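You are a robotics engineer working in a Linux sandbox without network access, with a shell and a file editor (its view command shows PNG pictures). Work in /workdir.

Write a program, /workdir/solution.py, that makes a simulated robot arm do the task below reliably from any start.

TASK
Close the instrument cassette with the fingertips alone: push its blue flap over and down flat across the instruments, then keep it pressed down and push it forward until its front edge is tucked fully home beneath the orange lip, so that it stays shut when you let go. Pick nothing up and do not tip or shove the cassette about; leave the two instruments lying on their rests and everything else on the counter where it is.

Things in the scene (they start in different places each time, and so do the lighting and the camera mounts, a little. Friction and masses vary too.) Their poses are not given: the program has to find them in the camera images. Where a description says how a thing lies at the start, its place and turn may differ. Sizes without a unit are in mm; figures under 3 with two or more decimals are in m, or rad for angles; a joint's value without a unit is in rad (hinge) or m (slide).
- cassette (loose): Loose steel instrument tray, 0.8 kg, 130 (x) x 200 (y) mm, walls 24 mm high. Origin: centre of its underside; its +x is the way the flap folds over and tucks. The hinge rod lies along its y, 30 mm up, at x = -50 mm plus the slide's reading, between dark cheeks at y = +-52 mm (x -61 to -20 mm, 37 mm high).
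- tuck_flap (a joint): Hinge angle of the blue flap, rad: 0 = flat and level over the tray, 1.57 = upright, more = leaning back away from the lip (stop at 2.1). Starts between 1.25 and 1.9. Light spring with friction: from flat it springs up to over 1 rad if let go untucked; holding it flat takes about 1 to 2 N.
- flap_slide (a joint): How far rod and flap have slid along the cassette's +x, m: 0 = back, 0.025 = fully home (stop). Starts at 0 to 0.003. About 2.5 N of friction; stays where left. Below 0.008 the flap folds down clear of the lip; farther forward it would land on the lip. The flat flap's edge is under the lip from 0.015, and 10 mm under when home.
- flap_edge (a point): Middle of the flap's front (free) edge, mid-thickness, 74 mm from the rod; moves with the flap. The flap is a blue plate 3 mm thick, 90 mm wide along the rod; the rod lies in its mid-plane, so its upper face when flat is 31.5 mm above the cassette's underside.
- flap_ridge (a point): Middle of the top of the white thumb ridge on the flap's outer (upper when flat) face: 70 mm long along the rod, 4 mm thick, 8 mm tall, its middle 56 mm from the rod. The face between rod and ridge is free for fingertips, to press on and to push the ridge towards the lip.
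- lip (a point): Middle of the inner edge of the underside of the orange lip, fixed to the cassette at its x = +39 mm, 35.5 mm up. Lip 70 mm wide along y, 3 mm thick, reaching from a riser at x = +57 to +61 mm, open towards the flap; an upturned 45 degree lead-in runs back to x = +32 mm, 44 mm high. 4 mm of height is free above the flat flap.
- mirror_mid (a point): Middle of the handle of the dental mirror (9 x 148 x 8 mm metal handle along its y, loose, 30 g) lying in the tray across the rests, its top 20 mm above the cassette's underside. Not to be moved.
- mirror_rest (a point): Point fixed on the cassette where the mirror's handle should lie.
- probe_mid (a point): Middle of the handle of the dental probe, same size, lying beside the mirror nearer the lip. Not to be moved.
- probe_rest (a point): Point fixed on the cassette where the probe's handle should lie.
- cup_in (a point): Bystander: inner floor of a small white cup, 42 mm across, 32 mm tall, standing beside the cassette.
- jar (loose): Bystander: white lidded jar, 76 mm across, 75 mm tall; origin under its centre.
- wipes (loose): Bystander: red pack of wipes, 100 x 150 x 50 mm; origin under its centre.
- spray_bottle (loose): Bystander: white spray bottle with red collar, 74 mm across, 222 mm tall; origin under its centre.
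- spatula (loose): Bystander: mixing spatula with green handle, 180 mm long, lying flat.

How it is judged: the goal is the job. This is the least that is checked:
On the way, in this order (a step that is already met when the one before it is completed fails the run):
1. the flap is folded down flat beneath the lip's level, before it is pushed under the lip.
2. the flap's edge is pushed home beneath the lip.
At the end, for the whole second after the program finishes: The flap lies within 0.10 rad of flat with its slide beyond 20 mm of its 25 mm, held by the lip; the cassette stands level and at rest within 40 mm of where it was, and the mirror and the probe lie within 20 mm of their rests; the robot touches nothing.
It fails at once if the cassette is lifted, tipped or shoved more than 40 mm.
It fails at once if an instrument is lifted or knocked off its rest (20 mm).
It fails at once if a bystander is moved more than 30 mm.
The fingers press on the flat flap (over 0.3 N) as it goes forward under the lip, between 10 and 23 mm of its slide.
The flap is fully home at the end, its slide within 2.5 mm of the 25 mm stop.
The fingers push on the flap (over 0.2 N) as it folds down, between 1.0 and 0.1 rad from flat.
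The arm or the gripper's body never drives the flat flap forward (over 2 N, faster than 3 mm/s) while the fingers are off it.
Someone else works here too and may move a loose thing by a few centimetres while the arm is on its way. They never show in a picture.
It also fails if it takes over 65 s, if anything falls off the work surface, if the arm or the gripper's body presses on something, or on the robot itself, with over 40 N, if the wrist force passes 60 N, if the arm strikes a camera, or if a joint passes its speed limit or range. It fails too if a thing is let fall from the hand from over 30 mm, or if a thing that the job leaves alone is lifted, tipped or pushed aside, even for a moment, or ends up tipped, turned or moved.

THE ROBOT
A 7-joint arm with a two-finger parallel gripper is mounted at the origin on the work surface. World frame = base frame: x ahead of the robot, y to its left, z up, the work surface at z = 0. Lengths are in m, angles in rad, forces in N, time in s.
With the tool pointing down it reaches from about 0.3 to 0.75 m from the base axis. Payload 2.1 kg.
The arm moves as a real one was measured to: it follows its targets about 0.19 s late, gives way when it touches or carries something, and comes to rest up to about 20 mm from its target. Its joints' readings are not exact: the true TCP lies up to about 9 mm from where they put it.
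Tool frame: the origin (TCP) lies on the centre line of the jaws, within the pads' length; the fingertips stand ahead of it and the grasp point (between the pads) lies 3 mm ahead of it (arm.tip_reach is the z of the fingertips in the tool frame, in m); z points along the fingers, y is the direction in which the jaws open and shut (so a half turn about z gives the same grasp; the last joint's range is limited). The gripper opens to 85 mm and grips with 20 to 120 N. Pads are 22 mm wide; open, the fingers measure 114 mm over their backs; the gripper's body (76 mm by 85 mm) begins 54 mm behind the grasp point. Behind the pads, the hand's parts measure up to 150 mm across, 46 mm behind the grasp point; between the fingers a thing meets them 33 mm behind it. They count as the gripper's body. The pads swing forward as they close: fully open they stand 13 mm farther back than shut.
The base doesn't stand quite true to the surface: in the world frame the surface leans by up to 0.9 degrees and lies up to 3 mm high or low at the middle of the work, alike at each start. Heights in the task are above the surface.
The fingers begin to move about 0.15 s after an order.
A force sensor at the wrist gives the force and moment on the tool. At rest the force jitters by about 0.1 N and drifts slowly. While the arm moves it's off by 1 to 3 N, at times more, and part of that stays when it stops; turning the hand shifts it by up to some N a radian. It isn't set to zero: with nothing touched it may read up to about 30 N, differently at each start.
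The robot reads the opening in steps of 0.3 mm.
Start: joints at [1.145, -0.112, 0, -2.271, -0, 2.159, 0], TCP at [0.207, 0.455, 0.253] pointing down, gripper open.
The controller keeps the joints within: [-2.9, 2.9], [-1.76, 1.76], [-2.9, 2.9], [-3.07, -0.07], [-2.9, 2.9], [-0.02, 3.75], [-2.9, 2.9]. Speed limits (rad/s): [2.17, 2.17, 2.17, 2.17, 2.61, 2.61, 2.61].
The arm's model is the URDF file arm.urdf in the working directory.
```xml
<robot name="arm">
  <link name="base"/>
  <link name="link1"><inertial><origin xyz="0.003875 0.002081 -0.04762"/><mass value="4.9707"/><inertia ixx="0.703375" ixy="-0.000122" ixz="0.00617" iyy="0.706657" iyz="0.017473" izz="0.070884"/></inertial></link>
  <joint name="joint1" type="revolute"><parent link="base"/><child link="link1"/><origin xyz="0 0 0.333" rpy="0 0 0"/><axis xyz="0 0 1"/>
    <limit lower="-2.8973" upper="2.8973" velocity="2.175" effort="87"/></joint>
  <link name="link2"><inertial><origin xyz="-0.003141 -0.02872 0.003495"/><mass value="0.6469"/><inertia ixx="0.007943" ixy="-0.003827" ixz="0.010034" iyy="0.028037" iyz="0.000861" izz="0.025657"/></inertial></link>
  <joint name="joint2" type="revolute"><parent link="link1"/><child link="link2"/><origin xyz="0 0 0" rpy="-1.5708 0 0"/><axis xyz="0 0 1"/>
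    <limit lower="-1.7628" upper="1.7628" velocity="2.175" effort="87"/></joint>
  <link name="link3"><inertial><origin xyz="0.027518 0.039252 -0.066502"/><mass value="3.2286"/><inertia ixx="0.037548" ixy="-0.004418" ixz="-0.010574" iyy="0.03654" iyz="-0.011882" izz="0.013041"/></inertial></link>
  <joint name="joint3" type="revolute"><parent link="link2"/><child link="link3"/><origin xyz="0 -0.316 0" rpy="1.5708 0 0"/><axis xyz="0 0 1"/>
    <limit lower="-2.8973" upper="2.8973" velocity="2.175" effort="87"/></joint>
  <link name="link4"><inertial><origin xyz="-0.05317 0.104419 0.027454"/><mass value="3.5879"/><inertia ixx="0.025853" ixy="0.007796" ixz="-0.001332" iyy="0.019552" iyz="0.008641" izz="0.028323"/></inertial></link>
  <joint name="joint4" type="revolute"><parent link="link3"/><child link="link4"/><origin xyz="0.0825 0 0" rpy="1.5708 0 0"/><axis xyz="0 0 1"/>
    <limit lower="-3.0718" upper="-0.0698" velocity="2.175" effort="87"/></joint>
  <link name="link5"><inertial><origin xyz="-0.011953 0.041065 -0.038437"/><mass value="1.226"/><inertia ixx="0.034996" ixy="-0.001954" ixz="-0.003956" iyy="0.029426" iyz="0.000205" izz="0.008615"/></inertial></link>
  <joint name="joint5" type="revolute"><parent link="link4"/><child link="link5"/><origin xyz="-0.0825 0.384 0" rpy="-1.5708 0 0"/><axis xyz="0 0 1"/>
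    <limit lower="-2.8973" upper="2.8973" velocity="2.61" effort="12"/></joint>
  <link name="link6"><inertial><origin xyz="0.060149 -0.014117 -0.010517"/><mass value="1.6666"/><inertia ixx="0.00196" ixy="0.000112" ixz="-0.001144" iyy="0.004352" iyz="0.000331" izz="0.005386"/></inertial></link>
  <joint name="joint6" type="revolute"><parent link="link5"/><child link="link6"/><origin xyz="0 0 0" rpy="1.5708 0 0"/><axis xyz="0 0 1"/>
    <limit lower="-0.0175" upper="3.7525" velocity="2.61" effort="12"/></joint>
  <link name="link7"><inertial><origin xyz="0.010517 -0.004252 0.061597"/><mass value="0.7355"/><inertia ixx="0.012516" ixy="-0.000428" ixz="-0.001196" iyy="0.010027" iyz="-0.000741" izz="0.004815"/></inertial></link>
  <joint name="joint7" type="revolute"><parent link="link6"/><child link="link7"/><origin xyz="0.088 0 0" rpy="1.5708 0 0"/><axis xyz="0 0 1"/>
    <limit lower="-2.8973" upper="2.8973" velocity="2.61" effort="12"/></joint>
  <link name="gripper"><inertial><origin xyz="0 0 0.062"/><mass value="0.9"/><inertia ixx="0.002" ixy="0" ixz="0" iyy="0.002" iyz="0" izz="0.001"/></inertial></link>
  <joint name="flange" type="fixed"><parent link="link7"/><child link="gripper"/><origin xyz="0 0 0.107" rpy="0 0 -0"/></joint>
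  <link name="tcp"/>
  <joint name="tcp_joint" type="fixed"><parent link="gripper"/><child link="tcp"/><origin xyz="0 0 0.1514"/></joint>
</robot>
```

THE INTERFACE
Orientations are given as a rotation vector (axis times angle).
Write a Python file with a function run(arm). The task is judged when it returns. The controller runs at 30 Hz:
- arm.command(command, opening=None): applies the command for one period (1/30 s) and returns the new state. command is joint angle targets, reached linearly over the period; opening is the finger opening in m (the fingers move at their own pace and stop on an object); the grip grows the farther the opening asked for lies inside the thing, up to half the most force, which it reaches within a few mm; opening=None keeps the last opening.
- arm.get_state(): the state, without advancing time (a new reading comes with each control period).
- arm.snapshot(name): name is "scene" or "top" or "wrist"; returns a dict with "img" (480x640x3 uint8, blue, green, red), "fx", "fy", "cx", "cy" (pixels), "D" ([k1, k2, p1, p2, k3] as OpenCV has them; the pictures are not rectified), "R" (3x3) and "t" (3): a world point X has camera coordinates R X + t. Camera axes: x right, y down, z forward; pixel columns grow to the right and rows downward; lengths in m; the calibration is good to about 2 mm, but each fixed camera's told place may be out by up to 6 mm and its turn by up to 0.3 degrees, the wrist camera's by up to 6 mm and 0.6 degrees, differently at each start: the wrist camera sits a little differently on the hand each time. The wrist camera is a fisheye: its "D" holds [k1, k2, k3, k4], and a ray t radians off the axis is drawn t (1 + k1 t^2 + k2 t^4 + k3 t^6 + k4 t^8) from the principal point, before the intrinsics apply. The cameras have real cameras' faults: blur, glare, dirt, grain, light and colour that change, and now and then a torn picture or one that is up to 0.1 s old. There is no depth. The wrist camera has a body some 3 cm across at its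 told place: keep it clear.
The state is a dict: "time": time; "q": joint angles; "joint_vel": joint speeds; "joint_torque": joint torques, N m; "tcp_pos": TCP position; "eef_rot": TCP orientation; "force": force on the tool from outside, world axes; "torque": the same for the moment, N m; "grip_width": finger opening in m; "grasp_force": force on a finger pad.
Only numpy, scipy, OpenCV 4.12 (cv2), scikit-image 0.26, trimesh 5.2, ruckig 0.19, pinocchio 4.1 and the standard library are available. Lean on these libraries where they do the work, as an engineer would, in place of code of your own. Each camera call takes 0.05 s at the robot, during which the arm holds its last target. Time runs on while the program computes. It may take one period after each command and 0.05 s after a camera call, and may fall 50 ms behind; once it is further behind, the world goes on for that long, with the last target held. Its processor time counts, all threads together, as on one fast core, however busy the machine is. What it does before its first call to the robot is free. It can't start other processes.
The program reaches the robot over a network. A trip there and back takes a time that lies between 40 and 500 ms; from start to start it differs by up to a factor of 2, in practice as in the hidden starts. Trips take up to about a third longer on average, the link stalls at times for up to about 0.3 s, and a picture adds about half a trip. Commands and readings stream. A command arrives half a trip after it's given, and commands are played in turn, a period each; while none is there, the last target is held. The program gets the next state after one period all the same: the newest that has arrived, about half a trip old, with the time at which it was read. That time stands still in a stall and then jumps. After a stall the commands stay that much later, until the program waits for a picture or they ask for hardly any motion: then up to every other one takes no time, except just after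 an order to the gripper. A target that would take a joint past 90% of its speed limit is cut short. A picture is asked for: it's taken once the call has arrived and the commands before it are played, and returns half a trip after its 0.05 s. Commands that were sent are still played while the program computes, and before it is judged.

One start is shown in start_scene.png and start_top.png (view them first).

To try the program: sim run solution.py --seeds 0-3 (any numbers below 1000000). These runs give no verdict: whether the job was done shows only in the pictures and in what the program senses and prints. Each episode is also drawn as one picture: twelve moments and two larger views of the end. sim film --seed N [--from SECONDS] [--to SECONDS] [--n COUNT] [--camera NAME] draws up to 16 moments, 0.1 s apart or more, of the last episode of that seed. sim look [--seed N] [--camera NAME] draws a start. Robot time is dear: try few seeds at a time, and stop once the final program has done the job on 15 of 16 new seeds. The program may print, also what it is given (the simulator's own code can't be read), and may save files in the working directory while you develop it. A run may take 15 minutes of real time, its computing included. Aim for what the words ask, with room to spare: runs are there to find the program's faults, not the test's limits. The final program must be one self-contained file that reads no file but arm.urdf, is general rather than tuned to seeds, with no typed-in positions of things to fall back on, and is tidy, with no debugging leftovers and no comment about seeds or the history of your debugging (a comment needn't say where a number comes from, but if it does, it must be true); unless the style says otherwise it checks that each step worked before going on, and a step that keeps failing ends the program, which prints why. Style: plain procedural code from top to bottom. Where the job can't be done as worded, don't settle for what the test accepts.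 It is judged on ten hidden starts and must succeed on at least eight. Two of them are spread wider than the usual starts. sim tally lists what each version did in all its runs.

View /workdir/start_scene.png

View /workdir/start_top.png

```bash
cd /workdir; ls -la; sim --help; sim run --help; sim look --help; sim film --help; nproc; python --version
```

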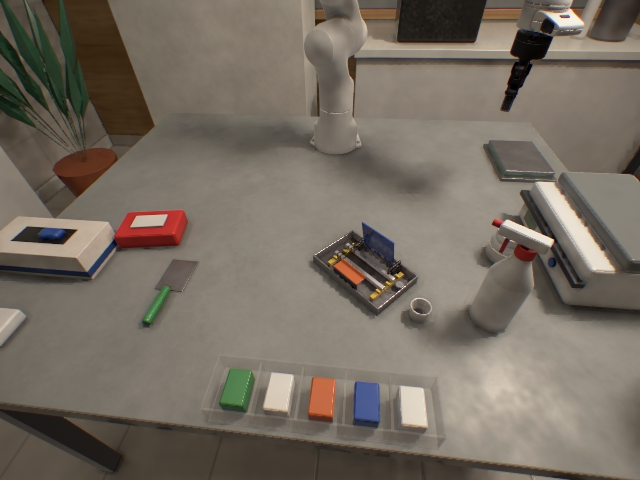

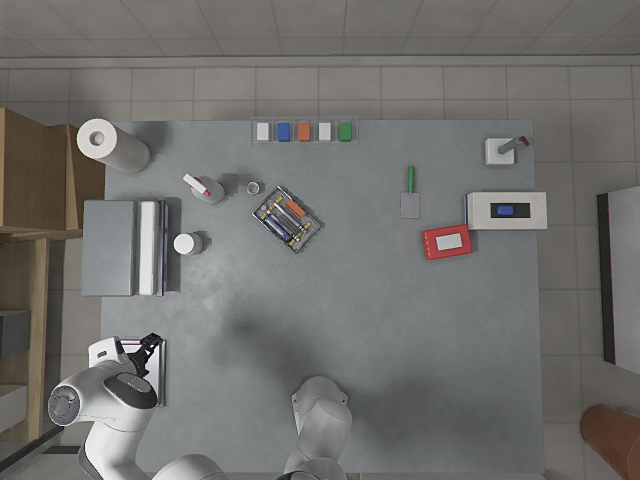

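```text
total 720
drwxr-xr-x  3 agent agent   4096 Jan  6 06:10 .
drwxr-xr-x 23 root  root    4096 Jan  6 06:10 ..
-rw-r--r--  1 agent agent   3563 Jan  1  1970 arm.urdf
drwxr-xr-x  2 agent agent   4096 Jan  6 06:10 pics
-rw-r--r--  1 agent agent 315055 Jan  1  1970 start_scene.png
-rw-r--r--  1 agent agent 402465 Jan  1  1970 start_top.png
usage: sim [-h] {run,look,film,tally} ...

positional arguments:
  {run,look,film,tally}

options:
  -h, --help            show this help message and exit
usage: sim run [-h] [--seeds SEEDS] [--film] program

positional arguments:
  program

options:
  -h, --help     show this help message and exit
  --seeds SEEDS
  --film
usage: sim look [-h] [--seed SEED] [--camera CAMERA]

options:
  -h, --help       show this help message and exit
  --seed SEED
  --camera CAMERA
usage: sim film [-h] [--seed SEED] [--from START] [--to STOP] [--n N]
                [--camera CAMERA]

options:
  -h, --help       show this help message and exit
  --seed SEED
  --from START
  --to STOP
  --n N
  --camera CAMERA
4
Python 3.13.15
```

```bash
cd /workdir; for s in 0 1 2 3 4 5 6 7; do sim look --seed $s --camera top; done; sim look --seed 0 --camera wrist; sim look --seed 1; ls pics; cat arm.urdf | head -5; sim tally
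```

```text
picture: /workdir/pics/look_1.png
picture: /workdir/pics/look_2.png
picture: /workdir/pics/look_3.png
picture: /workdir/pics/look_4.png
picture: /workdir/pics/look_5.png
picture: /workdir/pics/look_6.png
picture: /workdir/pics/look_7.png
picture: /workdir/pics/look_8.png
picture: /workdir/pics/look_9.png
picture: /workdir/pics/look_10.png
look_1.png
look_10.png
look_2.png
look_3.png
look_4.png
look_5.png
look_6.png
look_7.png
look_8.png
look_9.png
<robot name="arm">
  <link name="base"/>
  <link name="link1"><inertial><origin xyz="0.003875 0.002081 -0.04762"/><mass value="4.9707"/><inertia ixx="0.703375" ixy="-0.000122" ixz="0.00617" iyy="0.706657" iyz="0.017473" izz="0.070884"/></inertial></link>
  <joint name="joint1" type="revolute"><parent link="base"/><child link="link1"/><origin xyz="0 0 0.333" rpy="0 0 0"/><axis xyz="0 0 1"/>
    <limit lower="-2.8973" upper="2.8973" velocity="2.175" effort="87"/></joint>
no runs yet
```

```bash
cd /workdir; python -c "
import cv2,numpy as np
ims=[cv2.imread(f'pics/look_{i}.png') for i in range(1,11)]
print([i.shape for i in ims])
c=[cv2.resize(i[90:360,130:490],None,fx=1.5,fy=1.5,interpolation=cv2.INTER_CUBIC) for i in ims[:8]]
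c.append(cv2.resize(ims[8],(540,405)))
cv2.imwrite('m.png',np.vstack([np.hstack(c[k:k+3]) for k in (0,3,6)]))"
```

View /workdir/m.png

```text
[(480, 640, 3), (480, 640, 3), (480, 640, 3), (480, 640, 3), (480, 640, 3), (480, 640, 3), (480, 640, 3), (480, 640, 3), (480, 640, 3), (480, 640, 3)]
```

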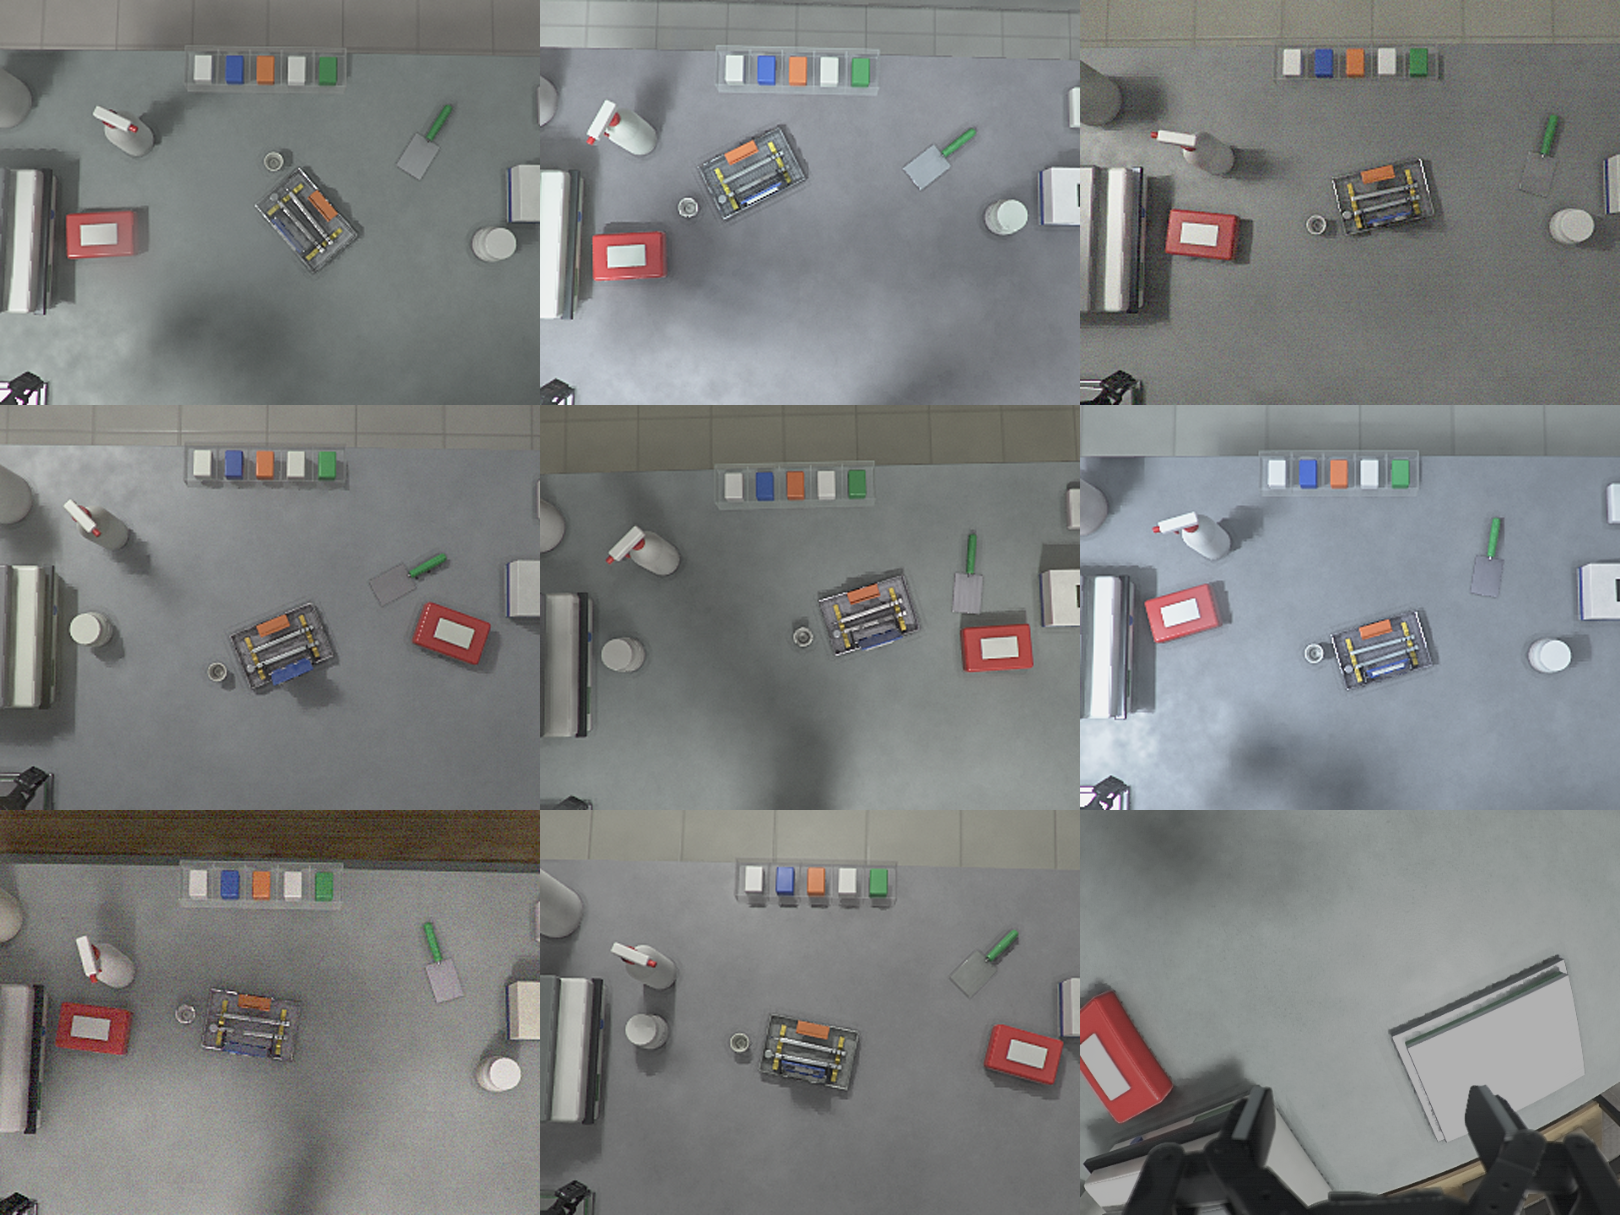

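```bash
cd /workdir; mkdir -p d; cat > p0.py <<'E'
import numpy as np, pickle, time
from scipy.spatial.transform import Rotation as Ro
def run(arm):
    s=arm.get_state(); print(s, arm.tip_reach, [a for a in dir(arm) if a[0]!='_'])
    out={}
    for n in ('top','scene','wrist'):
        p=arm.snapshot(n); out[n]=p; print(n,{k:v for k,v in p.items() if k!='img'}, arm.get_state()['time'])
    R=Ro.from_rotvec(s['eef_rot']).as_matrix(); p=out['wrist']
    print('cam in tool',R.T@(-p['R'].T@p['t']-s['tcp_pos']),R.T@p['R'].T)
    pickle.dump(out,open('d/p0.pkl','wb'))
E
sim run p0.py --seeds 0
```

```text
seed 0: ran (2.76 s)
  peaks (forces smoothed over 0.04 s; joint_speed as a share of its limit): {'wrist_N': 0.05, 'joint_speed': 0.0}
  printed:
    {'time': 0.0, 'q': array([ 1.14498054e+00, -1.07529314e-01,  3.74086076e-05, -2.26999429e+00,
           -1.39947747e-07,  2.15919226e+00,  3.67029210e-05]), 'joint_vel': array([-0.00275327, -0.0011971 , -0.00216979,  0.00080515,  0.00142301,
            0.00417821,  0.00047543]), 'joint_torque': array([ -0.34562014, -26.80839791,  -0.4811925 ,  22.61872   ,
             0.57107575,   2.51990455,  -0.09107893]), 'tcp_pos': array([0.20651611, 0.45536033, 0.25164349]), 'eef_rot': array([ 2.63918375,  1.70092211, -0.00431505]), 'force': array([  4.87767677,   9.44603289, -15.82664253]), 'torque': array([ 0.22709428, -0.28980715, -0.10460367]), 'grasp_force': 0.0, 'grip_width': 0.08554199999999999} 0.022 ['IKError', 'command', 'get_state', 'snapshot', 'tip_reach']
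    top {'fx': 366.73, 'fy': 366.79, 'cx': 320.78, 'cy': 231.74, 'D': array([-3.283e-02,  3.659e-02, -2.300e-04,  3.000e-05, -1.260e-02]), 'R': array([[ 0.01104846, -0.99990405, -0.00835647],
           [-0.99740587, -0.01042562, -0.07122379],
           [ 0.07112984,  0.00912171, -0.99742536]]), 't': array([-0.0086657 ,  0.57222218,  1.20067327])} 0.3417
    scene {'fx': 330.26666666666665, 'fy': 330.26666666666665, 'cx': 319.5, 'cy': 239.5, 'D': array([-0.0033,  0.0014,  0.    ,  0.    ,  0.    ]), 'R': array([[-0.15270533,  0.98813567,  0.01640071],
           [ 0.64368298,  0.1120392 , -0.75704653],
           [-0.7499022 , -0.10504818, -0.65315509]]), 't': array([ 0.09229765, -0.2990752 ,  1.23411319])} 0.8167
    wrist {'fx': 419.3, 'fy': 419.0, 'cx': 319.5, 'cy': 239.5, 'D': array([-0.012,  0.   ,  0.   ,  0.   ]), 'R': array([[-9.10740129e-01,  4.12979260e-01, -7.40059287e-04],
           [ 3.91759672e-01,  8.64508991e-01,  3.14878649e-01],
           [ 1.30678139e-01,  2.86482696e-01, -9.49131650e-01]]), 't': array([ 0.00644846, -0.51437398,  0.22190911])} 1.325
    cam in tool [-0.08206246  0.00615262 -0.12067968] [[-8.97948862e-05  9.48096293e-01  3.17983351e-01]
     [-9.99999725e-01 -3.19203647e-04  6.69346154e-04]
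     [ 7.36106052e-04 -3.17983203e-01  9.48096061e-01]]
1 run
```

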